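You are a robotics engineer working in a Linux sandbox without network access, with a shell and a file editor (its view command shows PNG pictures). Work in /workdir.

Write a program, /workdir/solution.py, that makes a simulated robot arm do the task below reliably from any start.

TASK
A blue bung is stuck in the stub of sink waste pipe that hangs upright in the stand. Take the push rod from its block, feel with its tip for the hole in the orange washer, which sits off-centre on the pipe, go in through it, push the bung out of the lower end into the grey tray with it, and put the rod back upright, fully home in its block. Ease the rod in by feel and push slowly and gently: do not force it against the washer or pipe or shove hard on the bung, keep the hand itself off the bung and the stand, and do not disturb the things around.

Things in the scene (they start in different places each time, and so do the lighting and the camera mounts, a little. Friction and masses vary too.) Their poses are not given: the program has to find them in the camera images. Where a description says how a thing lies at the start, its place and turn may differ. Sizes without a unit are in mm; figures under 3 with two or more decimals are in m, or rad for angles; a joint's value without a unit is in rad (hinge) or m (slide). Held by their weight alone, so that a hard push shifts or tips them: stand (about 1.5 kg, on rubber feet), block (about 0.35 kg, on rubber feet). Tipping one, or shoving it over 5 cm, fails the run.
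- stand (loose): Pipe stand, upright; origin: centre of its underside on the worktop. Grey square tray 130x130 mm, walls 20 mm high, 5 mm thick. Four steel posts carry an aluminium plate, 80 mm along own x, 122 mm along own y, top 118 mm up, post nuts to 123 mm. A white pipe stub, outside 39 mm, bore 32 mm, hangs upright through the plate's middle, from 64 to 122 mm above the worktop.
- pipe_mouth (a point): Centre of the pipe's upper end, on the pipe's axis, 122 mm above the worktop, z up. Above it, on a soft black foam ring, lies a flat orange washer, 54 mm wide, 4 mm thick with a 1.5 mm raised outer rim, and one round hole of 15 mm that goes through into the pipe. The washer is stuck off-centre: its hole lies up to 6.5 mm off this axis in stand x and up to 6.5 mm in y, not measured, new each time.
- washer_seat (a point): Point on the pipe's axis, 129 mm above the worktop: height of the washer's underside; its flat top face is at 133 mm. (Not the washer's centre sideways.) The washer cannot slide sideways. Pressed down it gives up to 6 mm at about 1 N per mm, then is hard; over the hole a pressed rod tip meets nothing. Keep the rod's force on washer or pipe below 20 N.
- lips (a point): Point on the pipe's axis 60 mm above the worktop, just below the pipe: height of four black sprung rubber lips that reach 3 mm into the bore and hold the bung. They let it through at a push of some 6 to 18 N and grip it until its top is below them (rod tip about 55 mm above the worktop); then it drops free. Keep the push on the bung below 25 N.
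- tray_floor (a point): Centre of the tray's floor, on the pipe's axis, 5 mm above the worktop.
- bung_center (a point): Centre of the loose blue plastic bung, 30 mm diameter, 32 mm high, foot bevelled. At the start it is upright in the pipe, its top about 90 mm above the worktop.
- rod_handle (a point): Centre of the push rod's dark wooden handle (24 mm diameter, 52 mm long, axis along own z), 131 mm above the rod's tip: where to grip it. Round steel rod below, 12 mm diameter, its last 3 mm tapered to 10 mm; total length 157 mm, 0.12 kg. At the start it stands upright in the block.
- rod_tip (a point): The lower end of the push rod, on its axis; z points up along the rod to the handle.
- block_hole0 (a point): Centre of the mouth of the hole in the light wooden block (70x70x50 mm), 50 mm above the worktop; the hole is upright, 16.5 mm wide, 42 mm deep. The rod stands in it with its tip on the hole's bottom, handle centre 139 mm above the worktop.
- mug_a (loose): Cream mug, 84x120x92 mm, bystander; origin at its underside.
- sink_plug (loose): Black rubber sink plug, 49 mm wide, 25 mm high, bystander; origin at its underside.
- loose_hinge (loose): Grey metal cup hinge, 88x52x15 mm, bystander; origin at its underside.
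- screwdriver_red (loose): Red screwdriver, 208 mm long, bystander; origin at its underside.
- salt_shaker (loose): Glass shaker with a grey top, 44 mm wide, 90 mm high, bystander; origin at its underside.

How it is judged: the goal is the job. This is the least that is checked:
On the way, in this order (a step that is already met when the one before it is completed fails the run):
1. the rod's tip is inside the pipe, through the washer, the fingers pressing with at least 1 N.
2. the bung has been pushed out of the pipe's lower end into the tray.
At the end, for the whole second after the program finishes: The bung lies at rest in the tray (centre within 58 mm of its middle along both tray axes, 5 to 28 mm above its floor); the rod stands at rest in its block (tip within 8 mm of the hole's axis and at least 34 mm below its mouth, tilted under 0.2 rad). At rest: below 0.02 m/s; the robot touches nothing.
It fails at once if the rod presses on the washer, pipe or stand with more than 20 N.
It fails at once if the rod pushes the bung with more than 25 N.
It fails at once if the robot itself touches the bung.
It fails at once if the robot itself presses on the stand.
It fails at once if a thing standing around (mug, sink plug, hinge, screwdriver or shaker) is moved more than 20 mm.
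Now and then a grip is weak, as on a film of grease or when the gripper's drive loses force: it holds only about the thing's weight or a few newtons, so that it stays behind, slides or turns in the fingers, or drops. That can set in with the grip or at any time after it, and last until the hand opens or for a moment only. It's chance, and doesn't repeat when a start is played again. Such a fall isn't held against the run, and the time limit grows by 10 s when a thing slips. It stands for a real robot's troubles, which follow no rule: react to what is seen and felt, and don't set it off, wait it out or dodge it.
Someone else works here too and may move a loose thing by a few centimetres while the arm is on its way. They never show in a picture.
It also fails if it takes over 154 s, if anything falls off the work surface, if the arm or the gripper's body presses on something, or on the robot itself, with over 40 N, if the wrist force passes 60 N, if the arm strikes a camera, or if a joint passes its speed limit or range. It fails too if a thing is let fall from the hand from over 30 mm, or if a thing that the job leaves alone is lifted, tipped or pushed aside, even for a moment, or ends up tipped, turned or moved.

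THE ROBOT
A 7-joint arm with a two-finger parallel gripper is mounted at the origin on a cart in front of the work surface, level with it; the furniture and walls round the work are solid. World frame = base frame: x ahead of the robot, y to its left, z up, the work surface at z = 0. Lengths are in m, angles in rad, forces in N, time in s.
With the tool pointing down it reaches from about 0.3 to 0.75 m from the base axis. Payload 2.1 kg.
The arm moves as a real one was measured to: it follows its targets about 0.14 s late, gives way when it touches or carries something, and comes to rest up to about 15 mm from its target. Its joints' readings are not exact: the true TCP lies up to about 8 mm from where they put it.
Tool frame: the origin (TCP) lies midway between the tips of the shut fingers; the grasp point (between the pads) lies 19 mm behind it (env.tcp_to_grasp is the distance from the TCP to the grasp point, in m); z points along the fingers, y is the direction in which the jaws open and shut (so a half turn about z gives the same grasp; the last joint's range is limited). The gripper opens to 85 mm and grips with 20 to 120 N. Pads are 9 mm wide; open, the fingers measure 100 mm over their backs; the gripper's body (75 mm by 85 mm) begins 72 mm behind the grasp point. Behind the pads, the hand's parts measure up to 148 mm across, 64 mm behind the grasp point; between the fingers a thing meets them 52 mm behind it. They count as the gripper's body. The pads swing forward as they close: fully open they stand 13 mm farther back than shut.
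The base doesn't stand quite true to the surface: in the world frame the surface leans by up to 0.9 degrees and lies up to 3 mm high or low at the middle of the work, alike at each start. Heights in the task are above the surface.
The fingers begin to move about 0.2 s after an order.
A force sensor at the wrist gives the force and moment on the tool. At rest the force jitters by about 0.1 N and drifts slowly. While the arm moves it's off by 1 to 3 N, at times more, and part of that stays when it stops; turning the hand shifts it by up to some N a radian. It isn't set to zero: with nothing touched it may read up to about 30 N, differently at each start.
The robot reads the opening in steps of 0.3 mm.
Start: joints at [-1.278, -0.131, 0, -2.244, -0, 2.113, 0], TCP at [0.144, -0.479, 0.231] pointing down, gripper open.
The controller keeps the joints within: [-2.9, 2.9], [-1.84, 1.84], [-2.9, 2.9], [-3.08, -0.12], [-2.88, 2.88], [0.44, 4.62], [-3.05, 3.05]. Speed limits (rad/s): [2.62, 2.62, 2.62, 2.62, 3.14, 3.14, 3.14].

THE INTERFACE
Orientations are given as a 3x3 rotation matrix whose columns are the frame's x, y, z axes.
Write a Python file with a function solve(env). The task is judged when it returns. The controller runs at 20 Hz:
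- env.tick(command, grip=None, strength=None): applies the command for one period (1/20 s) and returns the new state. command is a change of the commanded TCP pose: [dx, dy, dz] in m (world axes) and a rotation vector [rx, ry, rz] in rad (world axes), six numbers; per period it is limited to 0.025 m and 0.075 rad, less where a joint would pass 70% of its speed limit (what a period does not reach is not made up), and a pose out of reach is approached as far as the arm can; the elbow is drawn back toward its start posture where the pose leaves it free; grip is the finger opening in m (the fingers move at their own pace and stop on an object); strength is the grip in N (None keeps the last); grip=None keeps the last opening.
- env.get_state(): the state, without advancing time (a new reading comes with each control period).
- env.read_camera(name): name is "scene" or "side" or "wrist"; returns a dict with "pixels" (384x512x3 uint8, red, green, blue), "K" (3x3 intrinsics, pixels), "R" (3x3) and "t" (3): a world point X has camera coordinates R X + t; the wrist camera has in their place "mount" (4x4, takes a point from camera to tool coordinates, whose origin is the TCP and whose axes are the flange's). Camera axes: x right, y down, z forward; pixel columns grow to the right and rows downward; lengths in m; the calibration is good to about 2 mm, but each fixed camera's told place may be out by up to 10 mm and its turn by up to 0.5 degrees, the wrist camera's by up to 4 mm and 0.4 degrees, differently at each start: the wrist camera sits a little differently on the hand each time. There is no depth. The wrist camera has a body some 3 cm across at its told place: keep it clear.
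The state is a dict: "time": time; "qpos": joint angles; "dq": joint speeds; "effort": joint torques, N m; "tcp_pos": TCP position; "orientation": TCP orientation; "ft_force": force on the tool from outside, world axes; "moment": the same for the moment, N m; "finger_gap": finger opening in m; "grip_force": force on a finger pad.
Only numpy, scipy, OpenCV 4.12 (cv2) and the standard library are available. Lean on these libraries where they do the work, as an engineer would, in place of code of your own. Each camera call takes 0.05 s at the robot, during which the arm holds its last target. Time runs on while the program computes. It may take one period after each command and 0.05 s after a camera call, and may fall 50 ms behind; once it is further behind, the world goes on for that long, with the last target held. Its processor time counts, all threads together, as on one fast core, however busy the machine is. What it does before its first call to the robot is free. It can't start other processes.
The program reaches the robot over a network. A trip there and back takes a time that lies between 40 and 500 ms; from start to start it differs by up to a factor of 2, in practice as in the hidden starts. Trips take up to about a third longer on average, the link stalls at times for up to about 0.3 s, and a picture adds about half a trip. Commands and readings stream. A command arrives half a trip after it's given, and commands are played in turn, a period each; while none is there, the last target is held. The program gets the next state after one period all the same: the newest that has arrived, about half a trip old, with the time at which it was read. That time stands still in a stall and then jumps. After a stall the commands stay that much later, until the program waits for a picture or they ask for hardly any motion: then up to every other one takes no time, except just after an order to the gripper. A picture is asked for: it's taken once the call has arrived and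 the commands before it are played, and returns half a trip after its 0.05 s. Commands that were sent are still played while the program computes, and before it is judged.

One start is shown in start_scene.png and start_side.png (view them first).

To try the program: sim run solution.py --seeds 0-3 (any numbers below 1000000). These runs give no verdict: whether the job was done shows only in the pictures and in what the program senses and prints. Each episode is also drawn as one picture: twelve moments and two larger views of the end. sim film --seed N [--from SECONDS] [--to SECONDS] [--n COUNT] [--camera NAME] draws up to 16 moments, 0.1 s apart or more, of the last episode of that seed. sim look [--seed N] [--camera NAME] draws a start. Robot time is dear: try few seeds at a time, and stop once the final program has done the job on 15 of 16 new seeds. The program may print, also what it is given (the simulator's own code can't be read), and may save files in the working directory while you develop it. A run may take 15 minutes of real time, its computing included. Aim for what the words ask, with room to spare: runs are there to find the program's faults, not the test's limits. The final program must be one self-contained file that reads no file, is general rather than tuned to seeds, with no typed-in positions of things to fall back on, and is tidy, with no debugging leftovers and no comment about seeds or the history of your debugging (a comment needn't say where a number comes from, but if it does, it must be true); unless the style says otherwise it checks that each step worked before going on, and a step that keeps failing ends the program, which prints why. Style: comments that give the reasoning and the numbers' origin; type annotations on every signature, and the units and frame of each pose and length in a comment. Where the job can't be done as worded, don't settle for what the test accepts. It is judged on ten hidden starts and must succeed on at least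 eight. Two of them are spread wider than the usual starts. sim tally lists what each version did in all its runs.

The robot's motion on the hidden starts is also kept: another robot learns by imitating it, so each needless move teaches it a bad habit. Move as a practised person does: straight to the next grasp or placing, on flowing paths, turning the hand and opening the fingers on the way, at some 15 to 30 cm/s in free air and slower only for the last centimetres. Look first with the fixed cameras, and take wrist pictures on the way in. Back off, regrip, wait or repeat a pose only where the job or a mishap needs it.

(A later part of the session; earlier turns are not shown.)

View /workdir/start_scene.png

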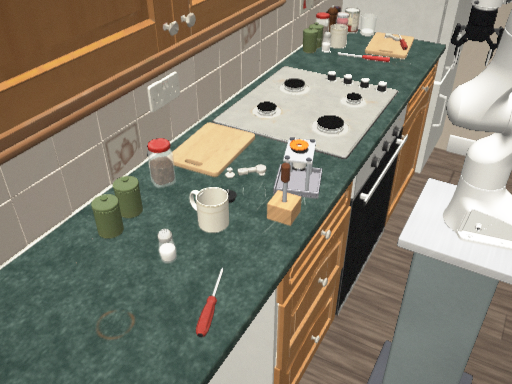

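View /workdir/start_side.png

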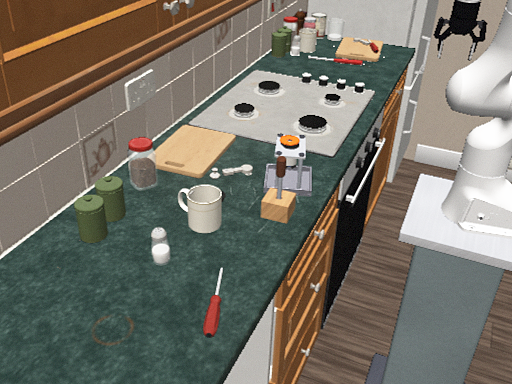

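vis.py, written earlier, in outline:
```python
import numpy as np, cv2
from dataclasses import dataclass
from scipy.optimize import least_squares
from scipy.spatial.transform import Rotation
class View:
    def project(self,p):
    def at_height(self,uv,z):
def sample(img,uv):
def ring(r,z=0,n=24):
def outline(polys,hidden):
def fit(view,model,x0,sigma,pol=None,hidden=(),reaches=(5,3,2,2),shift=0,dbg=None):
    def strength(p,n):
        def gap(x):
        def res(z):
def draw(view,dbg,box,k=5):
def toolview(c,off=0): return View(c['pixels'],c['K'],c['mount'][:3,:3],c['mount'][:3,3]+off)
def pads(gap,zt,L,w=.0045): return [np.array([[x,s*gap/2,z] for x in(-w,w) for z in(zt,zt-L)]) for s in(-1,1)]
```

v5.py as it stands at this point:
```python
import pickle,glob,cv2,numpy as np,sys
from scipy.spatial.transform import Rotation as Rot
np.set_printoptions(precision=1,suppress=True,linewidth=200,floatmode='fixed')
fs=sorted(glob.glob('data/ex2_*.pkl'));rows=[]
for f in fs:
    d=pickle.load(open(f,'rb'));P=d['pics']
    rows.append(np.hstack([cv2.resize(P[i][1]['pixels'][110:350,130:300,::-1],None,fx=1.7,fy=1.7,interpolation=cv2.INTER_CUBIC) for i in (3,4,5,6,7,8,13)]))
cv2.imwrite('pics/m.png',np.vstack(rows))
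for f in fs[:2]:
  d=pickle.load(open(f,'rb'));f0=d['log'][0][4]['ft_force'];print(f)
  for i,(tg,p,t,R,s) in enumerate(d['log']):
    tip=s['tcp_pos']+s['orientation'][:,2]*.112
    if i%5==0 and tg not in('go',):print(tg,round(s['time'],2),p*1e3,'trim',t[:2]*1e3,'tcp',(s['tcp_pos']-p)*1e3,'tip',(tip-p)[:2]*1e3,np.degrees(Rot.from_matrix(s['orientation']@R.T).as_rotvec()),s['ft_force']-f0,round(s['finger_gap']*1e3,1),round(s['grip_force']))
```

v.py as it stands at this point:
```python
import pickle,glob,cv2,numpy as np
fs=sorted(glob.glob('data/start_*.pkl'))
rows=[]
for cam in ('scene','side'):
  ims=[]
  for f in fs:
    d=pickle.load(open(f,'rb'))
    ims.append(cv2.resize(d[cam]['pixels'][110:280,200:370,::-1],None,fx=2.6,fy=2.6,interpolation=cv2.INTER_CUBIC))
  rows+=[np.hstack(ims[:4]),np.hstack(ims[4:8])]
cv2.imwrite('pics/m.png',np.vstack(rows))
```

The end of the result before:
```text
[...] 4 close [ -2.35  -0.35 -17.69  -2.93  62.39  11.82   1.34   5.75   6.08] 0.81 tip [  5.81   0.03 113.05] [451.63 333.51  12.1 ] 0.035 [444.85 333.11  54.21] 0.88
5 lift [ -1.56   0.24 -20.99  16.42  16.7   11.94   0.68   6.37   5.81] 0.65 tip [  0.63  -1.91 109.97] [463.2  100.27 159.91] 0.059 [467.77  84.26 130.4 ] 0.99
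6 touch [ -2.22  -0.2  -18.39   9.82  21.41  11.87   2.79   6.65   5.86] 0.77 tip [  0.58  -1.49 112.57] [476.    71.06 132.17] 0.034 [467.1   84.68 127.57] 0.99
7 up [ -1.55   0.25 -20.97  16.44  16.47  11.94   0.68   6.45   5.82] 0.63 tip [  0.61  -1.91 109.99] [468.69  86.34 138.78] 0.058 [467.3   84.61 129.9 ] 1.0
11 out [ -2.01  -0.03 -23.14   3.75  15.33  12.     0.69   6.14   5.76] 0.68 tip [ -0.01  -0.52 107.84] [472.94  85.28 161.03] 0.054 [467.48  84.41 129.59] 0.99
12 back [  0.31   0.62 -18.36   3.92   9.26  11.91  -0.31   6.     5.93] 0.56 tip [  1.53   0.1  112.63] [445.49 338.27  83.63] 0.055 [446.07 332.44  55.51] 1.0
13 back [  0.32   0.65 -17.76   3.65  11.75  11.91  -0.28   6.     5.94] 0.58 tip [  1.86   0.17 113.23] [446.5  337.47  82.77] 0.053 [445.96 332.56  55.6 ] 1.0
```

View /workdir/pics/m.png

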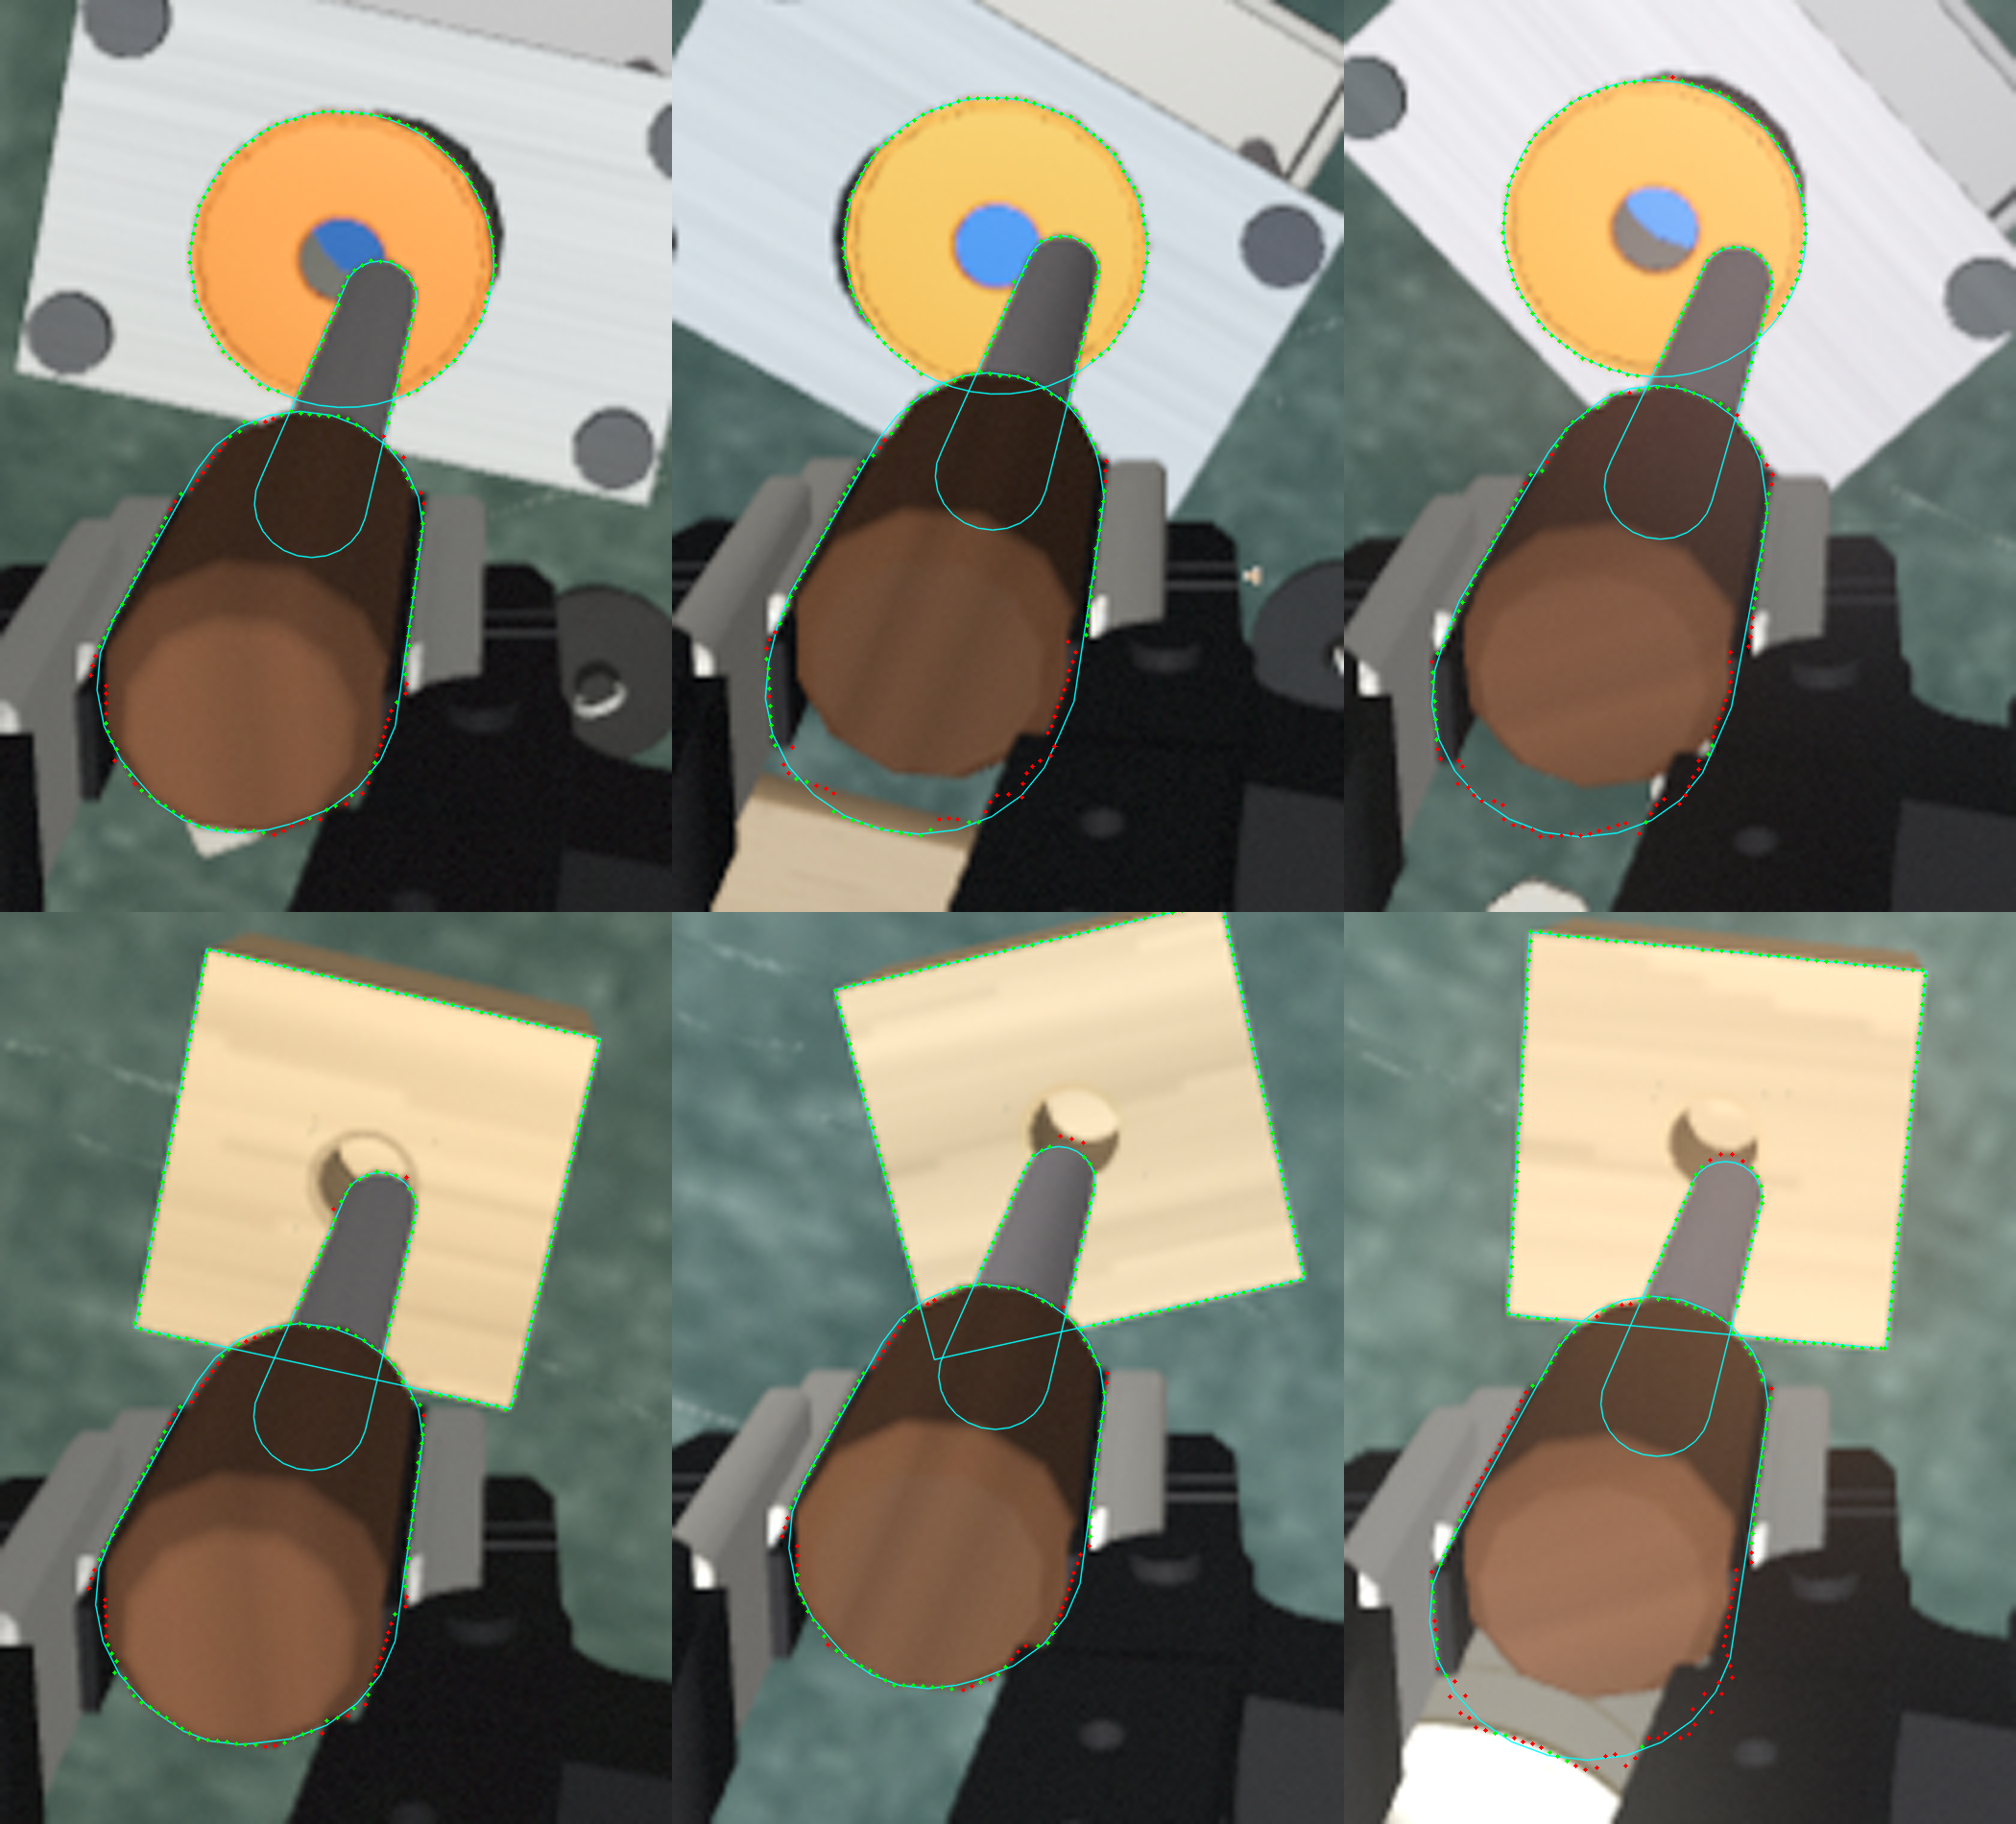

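```bash
cd /workdir; cat > kin.py <<'E'
import numpy as np
from scipy.spatial.transform import Rotation as Rot
DH=[(0,.333,0),(0,0,-1),(0,.316,1),(.0825,0,1),(-.0825,.384,-1),(0,0,1),(.088,0,1)]
def frames(q):
    T=np.eye(4);out=[]
    for (a,d,al),t in zip(DH,q):
        ca,sa=np.cos(al*np.pi/2),np.sin(al*np.pi/2);c,s=np.cos(t),np.sin(t)
        T=T@np.array([[c,-s,0,a],[s*ca,c*ca,-sa,-d*sa],[s*sa,c*sa,ca,d*ca],[0,0,0,1]]);out.append(T)
    return out
def jac(q,p):
    F=frames(q);return np.array([np.r_[np.cross(T[:3,2],p-T[:3,3]),T[:3,2]] for T in F]).T
def plot(series,name,W=1900,H=200):
    import cv2
    rows=[];cols=[(0,0,255),(0,160,0),(255,0,0),(0,0,0),(200,0,200)]
    for title,t,ys in series:
        im=np.full((H,W,3),255,np.uint8);ys=np.atleast_2d(ys);lo,hi=ys.min()-1e-9,ys.max()+1e-9
        X=(t-t[0])/(t[-1]-t[0])*(W-1);Y=lambda y:(H-8)-(y-lo)/(hi-lo)*(H-16)
        for s in range(int(t[0])+1,int(t[-1])+1):
            x=int((s-t[0])/(t[-1]-t[0])*(W-1));cv2.line(im,(x,0),(x,H),(230,)*3)
            if s%2==0:cv2.putText(im,str(s),(x,H-3),0,.4,(90,)*3)
        if lo<0<hi:cv2.line(im,(0,int(Y(0))),(W,int(Y(0))),(170,)*3)
        for y,c in zip(ys,cols):cv2.polylines(im,[np.c_[X,Y(y)].astype(np.int32)],False,c,1,cv2.LINE_AA)
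        cv2.putText(im,f'{title} [{lo:.1f},{hi:.1f}]',(5,15),0,.55,(0,0,0));im[-1]=0;rows.append(im)
    cv2.imwrite(name,np.vstack(rows))
E
cat > id1.py <<'E'
from kin import *
import pickle,glob
np.set_printoptions(precision=4,suppress=True,linewidth=200)
d=pickle.load(open(sorted(glob.glob('data/ex2_*'))[1],'rb'));L=d['log']
for k in (0,200,400):
  s=L[k][4];T=frames(s['qpos'])[-1];print(T[:3,:3].T@(s['tcp_pos']-T[:3,3]),Rot.from_matrix(T[:3,:3].T@s['orientation']).as_rotvec(),s['qpos'])
off=T[:3,:3].T@(s['tcp_pos']-T[:3,3]);Ro=T[:3,:3].T@s['orientation']
D=15;E=[];Q=[];t=[];eff=[]
for k in range(95,len(L)):
    s=L[k][4];c=L[k-D][1]+L[k-D][2];R=L[k-D][3];q=s['qpos'].copy()
    for it in range(4):
        T=frames(q)[-1];p=T[:3,3]+T[:3,:3]@off;e=np.r_[c-p,Rot.from_matrix(R@(T[:3,:3]@Ro).T).as_rotvec()]
        J=jac(q,p);i=[0,1,3,4,5,6];q[i]+=np.linalg.solve(J[:,i],e)
    E.append(q-s['qpos']);Q.append(s['qpos']);t.append(k/20);eff.append(s['effort'])
E=np.array(E)*1e3;Q=np.array(Q)*1e3;t=np.array(t);V=np.gradient(Q,axis=0)*20
plot([(f'j{j+1} err(red) vel/5',t,[np.clip(E[:,j],-25,25),np.clip(V[:,j]/5,-25,25)]) for j in range(7)]+[('q3',t,Q[:,2])],'pics/m.png',H=220)
E
python3 id1.py
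```

View /workdir/pics/m.png

```text
[-0.     -0.      0.2984] [ 0. -0. -0.] [-1.278  -0.1318 -0.     -2.244   0.      2.1125  0.    ]
[-0.     -0.      0.2984] [ 0. -0.  0.] [ 0.4639  0.064   0.0736 -2.316   0.0087  2.3731  0.1871]
[ 0.     -0.      0.2984] [0. 0. 0.] [ 0.122  -0.0033 -0.0356 -2.0595 -0.0031  2.048  -0.2374]
```

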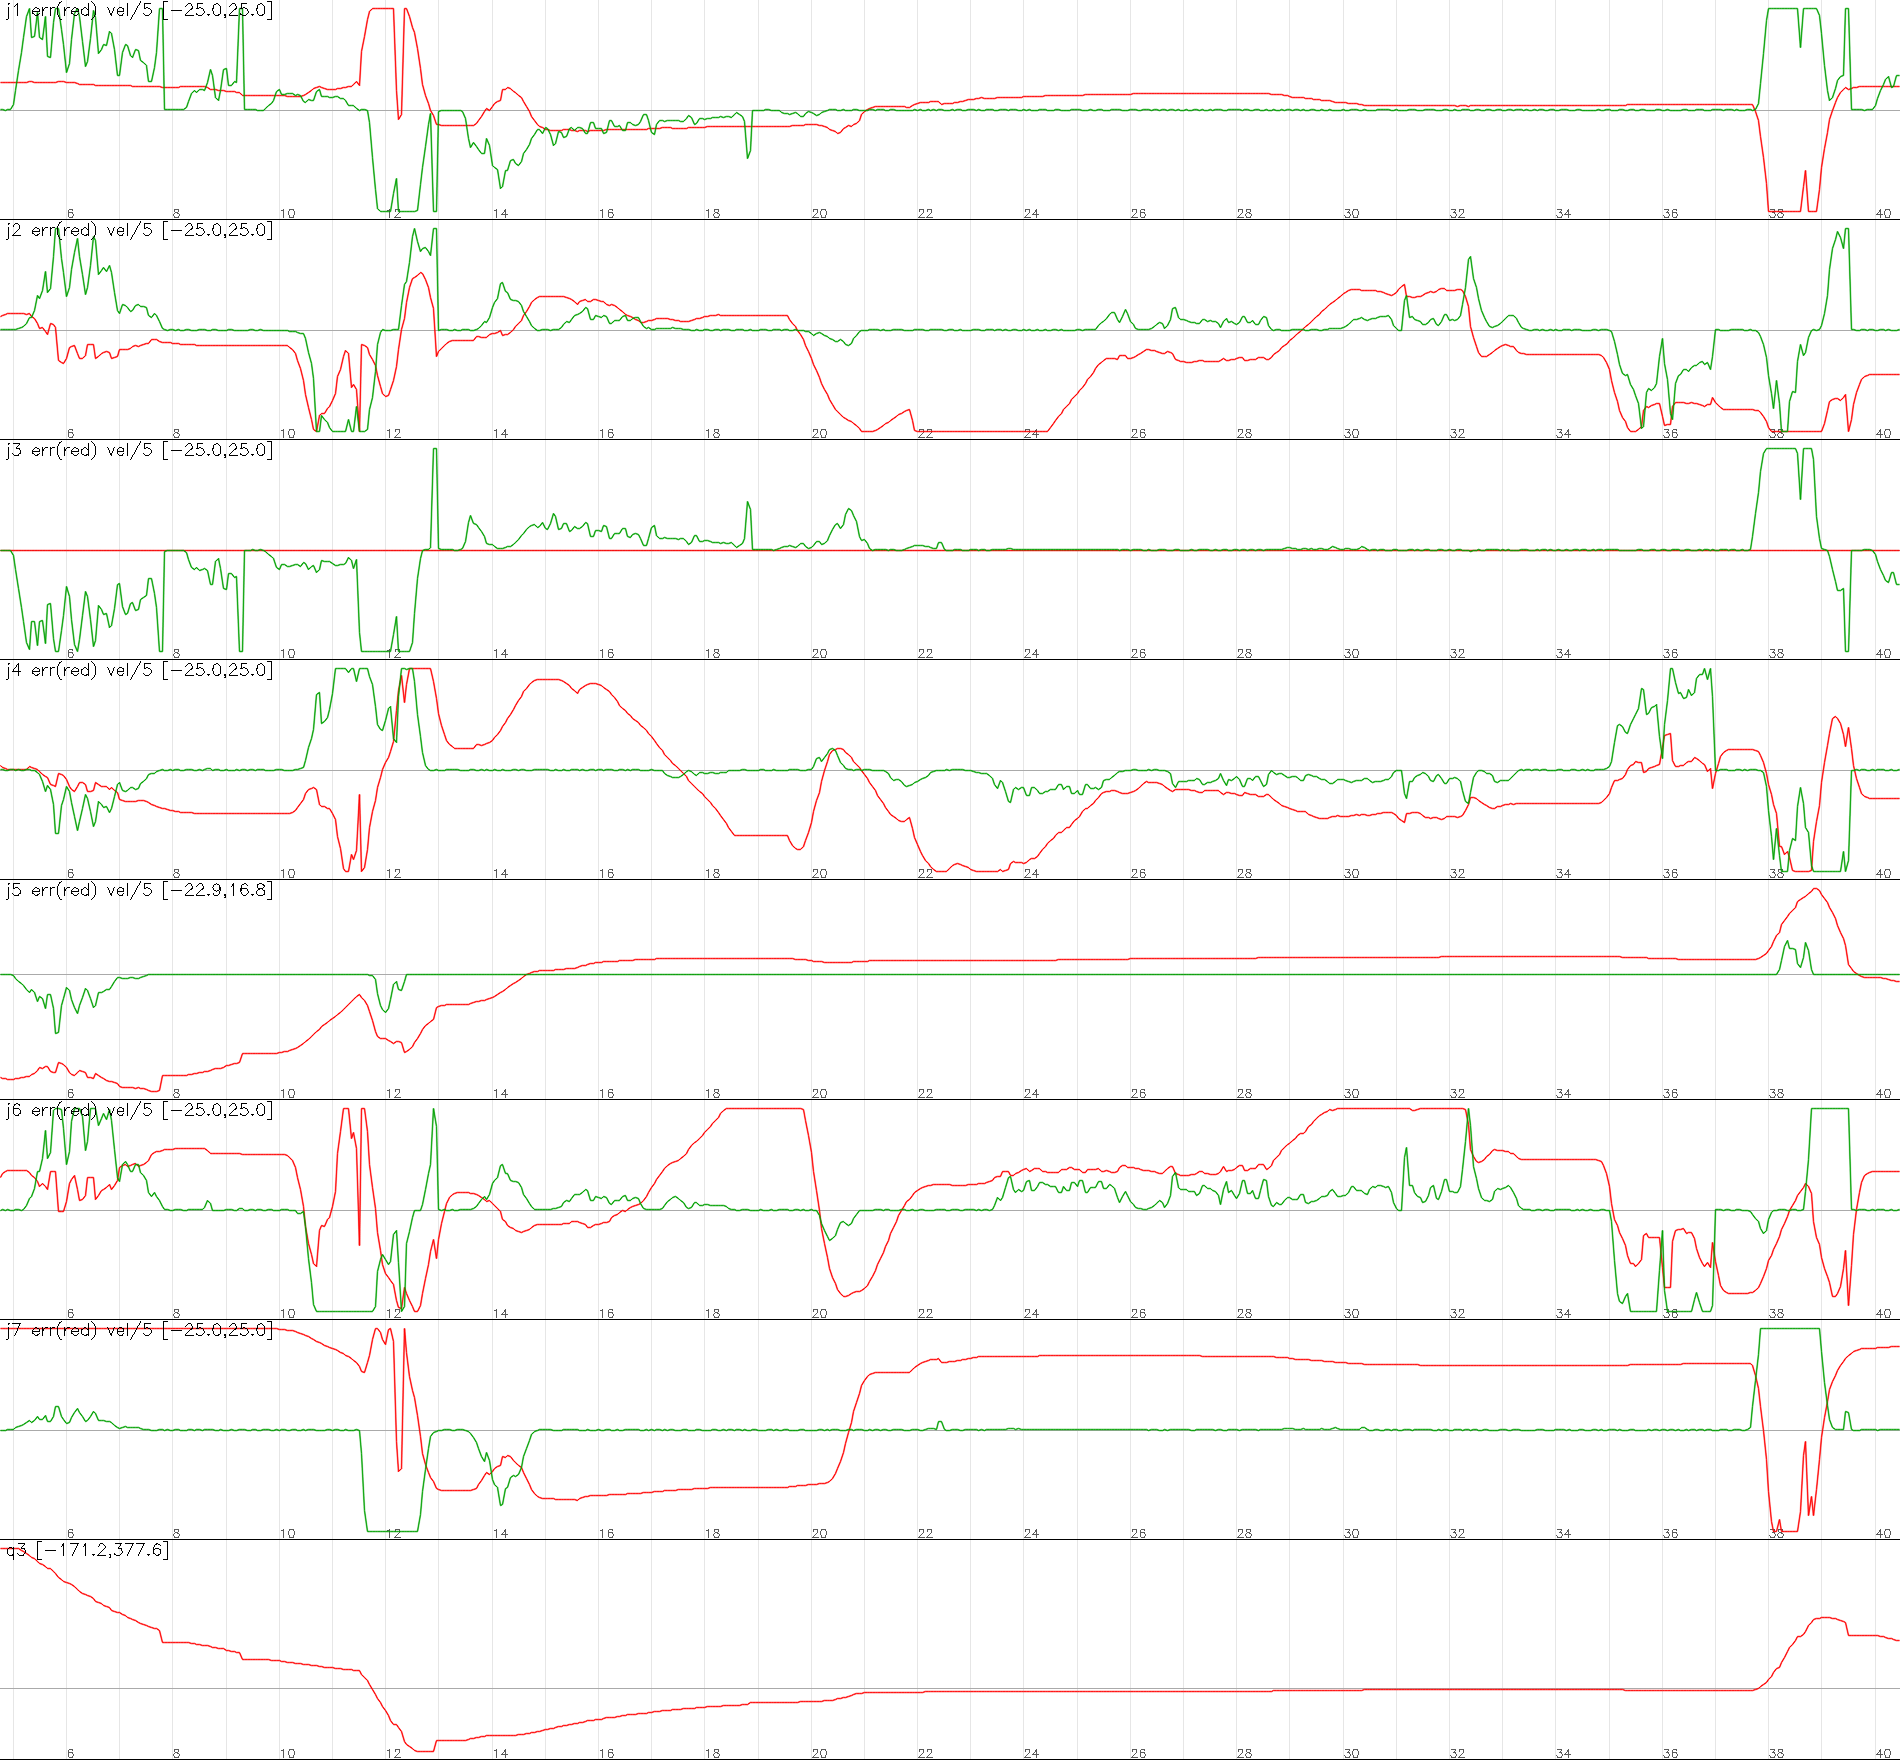

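```bash
cd /workdir; cat > vis2.py <<'E'
from vis import View,sample,ring,draw,toolview,pads,np,cv2,least_squares,Rotation
DARK=np.float32([[-1/3]]*3);RED=np.float32([[1],[0],[0]]);ORANGE=np.float32([[.5],[0],[-.5]])
TINT=np.float32([[1,1],[-1,0],[0,-1]]);ANY=np.float32(np.eye(3)/3**.5)
def fit(view,model,W,x0,sigma,solid=None,hidden=(),reaches=(5,3,2,2),dbg=None):
    x0=np.array(x0,float);sigma=np.array(sigma,float);x=x0.copy();img=view.pixels.astype(np.float32)
    for reach in reaches:
        cov=list(hidden);E=[];off=0
        for b,body in enumerate(model(x)):
            uv=view.project(body);h=cv2.convexHull(uv.astype(np.float32),returnPoints=False).ravel()
            nx=np.roll(h,-1);e=uv[nx]-uv[h];L=np.linalg.norm(e,axis=1)+1e-9;cum=np.r_[0,np.cumsum(L)]
            s=np.arange(1,cum[-1],2.0);k=np.searchsorted(cum,s)-1;t=(s-cum[k])/L[k]
            n=np.c_[e[k,1],-e[k,0]]/L[k,None];p=uv[h[k]]+t[:,None]*e[k]
            keep=np.array([all(cv2.pointPolygonTest(c,(float(x),float(y)),True)<-2.5 for c in cov) for x,y in p])
            if solid is None or solid[b]:cov.append(uv[h].astype(np.float32))
            st=np.arange(-reach,reach+.1,.25);P=p[:,None]+st[None,:,None]*n[:,None]
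            g=(sample(img,P-.7*n[:,None])-sample(img,P+.7*n[:,None]))@W[b];S=g[...,0] if g.shape[2]==1 else np.linalg.norm(g,axis=2)
            m=(S*np.exp(-.5*(st/reach)**2)).argmax(1);pk=S[np.arange(len(m)),m]
            w=np.clip(S-.5*pk[:,None],0,None)*(np.abs(st[None]-st[m][:,None])<1.6);d=(w*st).sum(1)/(w.sum(1)+1e-9)
            E.append([a[keep] for a in(off+h[k],off+nx[k],t[:,None],n,p+d[:,None]*n,pk>8)]);off+=len(uv)
        i,j,t,n,e,ok=map(np.concatenate,zip(*E))
        def gap(x):
            uv=view.project(np.vstack(model(x)));return ((uv[i]*(1-t)+uv[j]*t-e)*n).sum(1)
        def res(z):
            r=gap(x0+z*sigma)[ok];c=reach/4
            return np.r_[np.sign(r)*c*np.sqrt(np.log1p((r/c)**2))/.7,z]
        x=x0+sigma*least_squares(res,(x-x0)/sigma,max_nfev=8,xtol=1e-3,ftol=1e-3).x
    r=gap(x);good=ok&(np.abs(r)<1)
    if dbg is not None:dbg.append((e,good,[view.project(b) for b in model(x)],r))
    return x,good.mean()
E
cat > t4.py <<'E'
from vis2 import *
import pickle,glob,time
np.set_printoptions(precision=2,suppress=True,linewidth=200)
ims=[]
def rod(x):
    R=Rotation.from_rotvec([x[3],x[4],0]).as_matrix()@np.diag([1,-1,-1.]);r,ch,ch2,rs=x[5:9]
    return [x[:3]+np.vstack(b)@R.T for b in ([ring(r,.026-ch)],[ring(.009,.026),ring(r,.026-ch),ring(r,-.026+ch2),ring(.009,-.026)],[ring(rs,-.026),ring(rs,-.128)])]
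for f in sorted(glob.glob('data/ex2_*.pkl')):
    D=pickle.load(open(f,'rb'));P=D['pics'];off=D['off']
    for k in (2,3,4,5,6,7,11,12,13):
        v=toolview(P[k][1],off);dbg=[];t=time.time();s=P[k][3]
        x0=[-.001,0,-.019,0,0.01];m=rod
        if k==2:
            h=[[.4313,.2375,.1415],[.43894,.26409,.142],[.44565,.3314,.1426]][len(ims)//3];x0[:3]=s['orientation'].T@(h-s['tcp_pos'])
        if k<5:m=lambda x:rod(x)[:2]
        x,q=fit(v,m,[TINT,TINT,ANY],x0+[.01173,.005,.006,.0059],[.003,.002,.004,.02,.03,.00001,.002,.003,.00001],solid=[0,1,1],dbg=dbg,reaches=(8,5,3,2,2))
        R=Rotation.from_rotvec([x[3],x[4],0]).as_matrix();tip=x[:3]+R[:,2]*.131
        print(k,P[k][4],x*1e3,round(q,2),'tip',tip*1e3,(s['tcp_pos']+s['orientation']@tip)*1e3,'centre',(s['tcp_pos']+s['orientation']@x[:3])*1e3,round(time.time()-t,3))
        if k in(3,5,13):ims.append(draw(v,dbg,(160,150,280,320),4))
cv2.imwrite('pics/m.png',np.vstack([np.hstack(ims[i::3]) for i in range(3)]))
E
python3 t4.py
```

View /workdir/pics/m.png

```text
2 go [ 3.83 -4.28 66.85 -9.84 18.46 11.73  5.48  6.1   5.9 ] 0.96 tip [  6.25  -2.99 197.82] [433.01 238.6    8.8 ] centre [431.8  237.62 139.79] 0.045
3 down [ -0.51  -1.21 -17.68 -10.08  28.49  11.73   4.88   4.98   5.9 ] 0.97 tip [  3.22   0.11 113.26] [433.15 239.74   9.09] centre [431.05 238.52 140.07] 0.038
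4 close [  0.14   0.61 -16.51 -10.88  39.41  11.73   5.04   2.07   5.9 ] 0.85 tip [  5.3    2.04 114.38] [436.03 239.13   8.07] centre [432.35 237.56 139.  ] 0.045
5 lift [ -0.52   0.3  -16.72  -0.52  22.13  11.73   4.72   5.61   5.9 ] 0.87 tip [  2.38   0.36 114.25] [479.78  83.66 157.73] centre [478.67  81.97 288.71] 0.04
6 touch [ -0.5    0.32 -16.79  -0.19  18.05  11.73   4.89   5.39   5.9 ] 0.87 tip [  1.86   0.35 114.19] [491.17  60.57 129.23] centre [489.71  61.17 260.22] 0.042
7 up [ -0.73   0.23 -16.88   2.01  15.26  11.73   4.74   6.63   5.9 ] 0.83 tip [  1.27  -0.03 114.11] [486.14  74.96 131.62] centre [485.97  75.9  262.61] 0.057
11 out [ -0.55   0.29 -16.83   0.39  20.08  11.73   4.83   5.61   5.9 ] 0.86 tip [  2.08   0.24 114.14] [484.79  75.08 151.89] centre [482.66  75.85 282.87] 0.041
12 back [ -0.53   0.31 -16.9   -0.29  21.07  11.73   4.88   5.56   5.9 ] 0.85 tip [  2.24   0.35 114.08] [427.99 241.6   80.09] centre [426.96 241.18 211.09] 0.038
13 back [ -0.56   0.31 -16.97  -0.51  21.52  11.73   4.89   5.5    5.9 ] 0.85 tip [  2.26   0.37 114.  ] [427.49 242.77  80.39] centre [426.59 241.88 211.38] 0.04
2 go [ 3.71  2.41 66.37 -6.69 27.65 11.73  5.13  4.97  5.9 ] 0.92 tip [  7.33   3.28 197.32] [441.71 265.93   8.71] centre [439.67 264.16 139.68] 0.044
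3 down [ -0.64  -1.24 -17.54  -3.96  30.19  11.73   5.17   4.43   5.9 ] 0.97 tip [  3.32  -0.72 113.39] [440.82 266.7    9.67] centre [438.77 264.83 140.64] 0.04
4 close [  0.46   0.74 -15.73 -10.12  46.07  11.73   5.42  -0.62   5.9 ] 0.89 tip [  6.5    2.06 115.13] [445.22 265.55   7.95] centre [440.59 263.98 138.86] 0.044
5 lift [ -0.46   0.3  -16.27   4.34  18.81  11.73   5.19   5.1    5.9 ] 0.84 tip [  2.01  -0.27 114.71] [528.48  72.57 154.81] centre [527.97  70.82 285.8 ] 0.044
6 touch [ -0.46   0.33 -16.17   4.42  15.22  11.73   5.15   4.99   5.9 ] 0.83 tip [  1.53  -0.25 114.81] [543.6   46.7  129.02] centre [542.97  45.96 260.01] 0.047
7 up [ -0.43   0.3  -16.18   4.62  18.69  11.73   5.18   5.22   5.9 ] 0.81 tip [  2.02  -0.3  114.79] [537.63  60.6  132.31] centre [537.51  59.77 263.3 ] 0.06
11 out [ -0.34   0.44 -15.81   0.61  18.53  11.73   5.16   5.11   5.9 ] 0.84 tip [  2.09   0.36 115.17] [541.18  62.29 152.87] centre [539.42  61.79 283.86] 0.057
12 back [ -0.65   0.33 -16.51   0.55  17.35  11.73   5.21   5.43   5.9 ] 0.83 tip [  1.62   0.26 114.47] [441.04 264.98  81.44] centre [440.55 264.79 212.44] 0.074
13 back [ -0.59   0.36 -16.39   0.59  17.12  11.73   5.2    5.32   5.9 ] 0.82 tip [  1.65   0.28 114.59] [440.85 265.44  81.41] centre [440.48 265.07 212.41] 0.065
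2 go [ 8.77  4.52 63.69 -5.88 23.86 11.73  5.48  5.72  5.9 ] 1.0 tip [ 11.9    5.29 194.65] [447.66 333.09   9.21] centre [446.46 331.57 140.2 ] 0.039
3 down [ -1.1   -2.51 -16.61   3.64  23.32  11.73   5.25   5.69   5.9 ] 0.97 tip [  1.95  -2.99 114.35] [445.99 334.12  10.76] centre [444.89 332.27 141.74] 0.043
4 close [ -0.38   0.25 -15.18   7.28  28.19  11.73   5.18   3.35   5.9 ] 0.89 tip [  3.32  -0.7  115.76] [449.05 333.05   9.41] centre [446.84 331.04 140.37] 0.04
5 lift [ -0.64   0.18 -15.52  11.74  19.43  11.73   5.37   4.55   5.9 ] 0.84 tip [  1.91  -1.35 115.45] [464.49 100.3  154.41] centre [465.28  97.88 285.38] 0.047
6 touch [ -0.72   0.14 -15.58  10.62  14.07  11.73   5.31   4.57   5.9 ] 0.83 tip [  1.13  -1.25 115.4 ] [476.58  71.03 129.33] centre [475.98  71.39 260.33] 0.053
7 up [ -0.66   0.17 -15.55  11.38  19.01  11.73   5.39   4.56   5.9 ] 0.84 tip [  1.83  -1.32 115.42] [469.98  86.28 133.33] centre [470.13  85.72 264.33] 0.046
11 out [ -0.66   0.32 -15.56   1.2   19.23  11.73   5.38   4.63   5.9 ] 0.85 tip [  1.86   0.16 115.42] [474.89  85.41 153.45] centre [473.09  85.78 284.43] 0.048
12 back [ -0.78   0.29 -15.54   1.29  17.18  11.73   5.32   5.25   5.9 ] 0.86 tip [  1.47   0.13 115.44] [445.39 338.25  80.82] centre [446.12 336.25 211.8 ] 0.045
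13 back [ -0.77   0.28 -15.55   1.2   17.7   11.73   5.33   5.28   5.9 ] 0.86 tip [  1.54   0.13 115.43] [446.16 337.39  80.57] centre [446.54 335.77 211.56] 0.045
```

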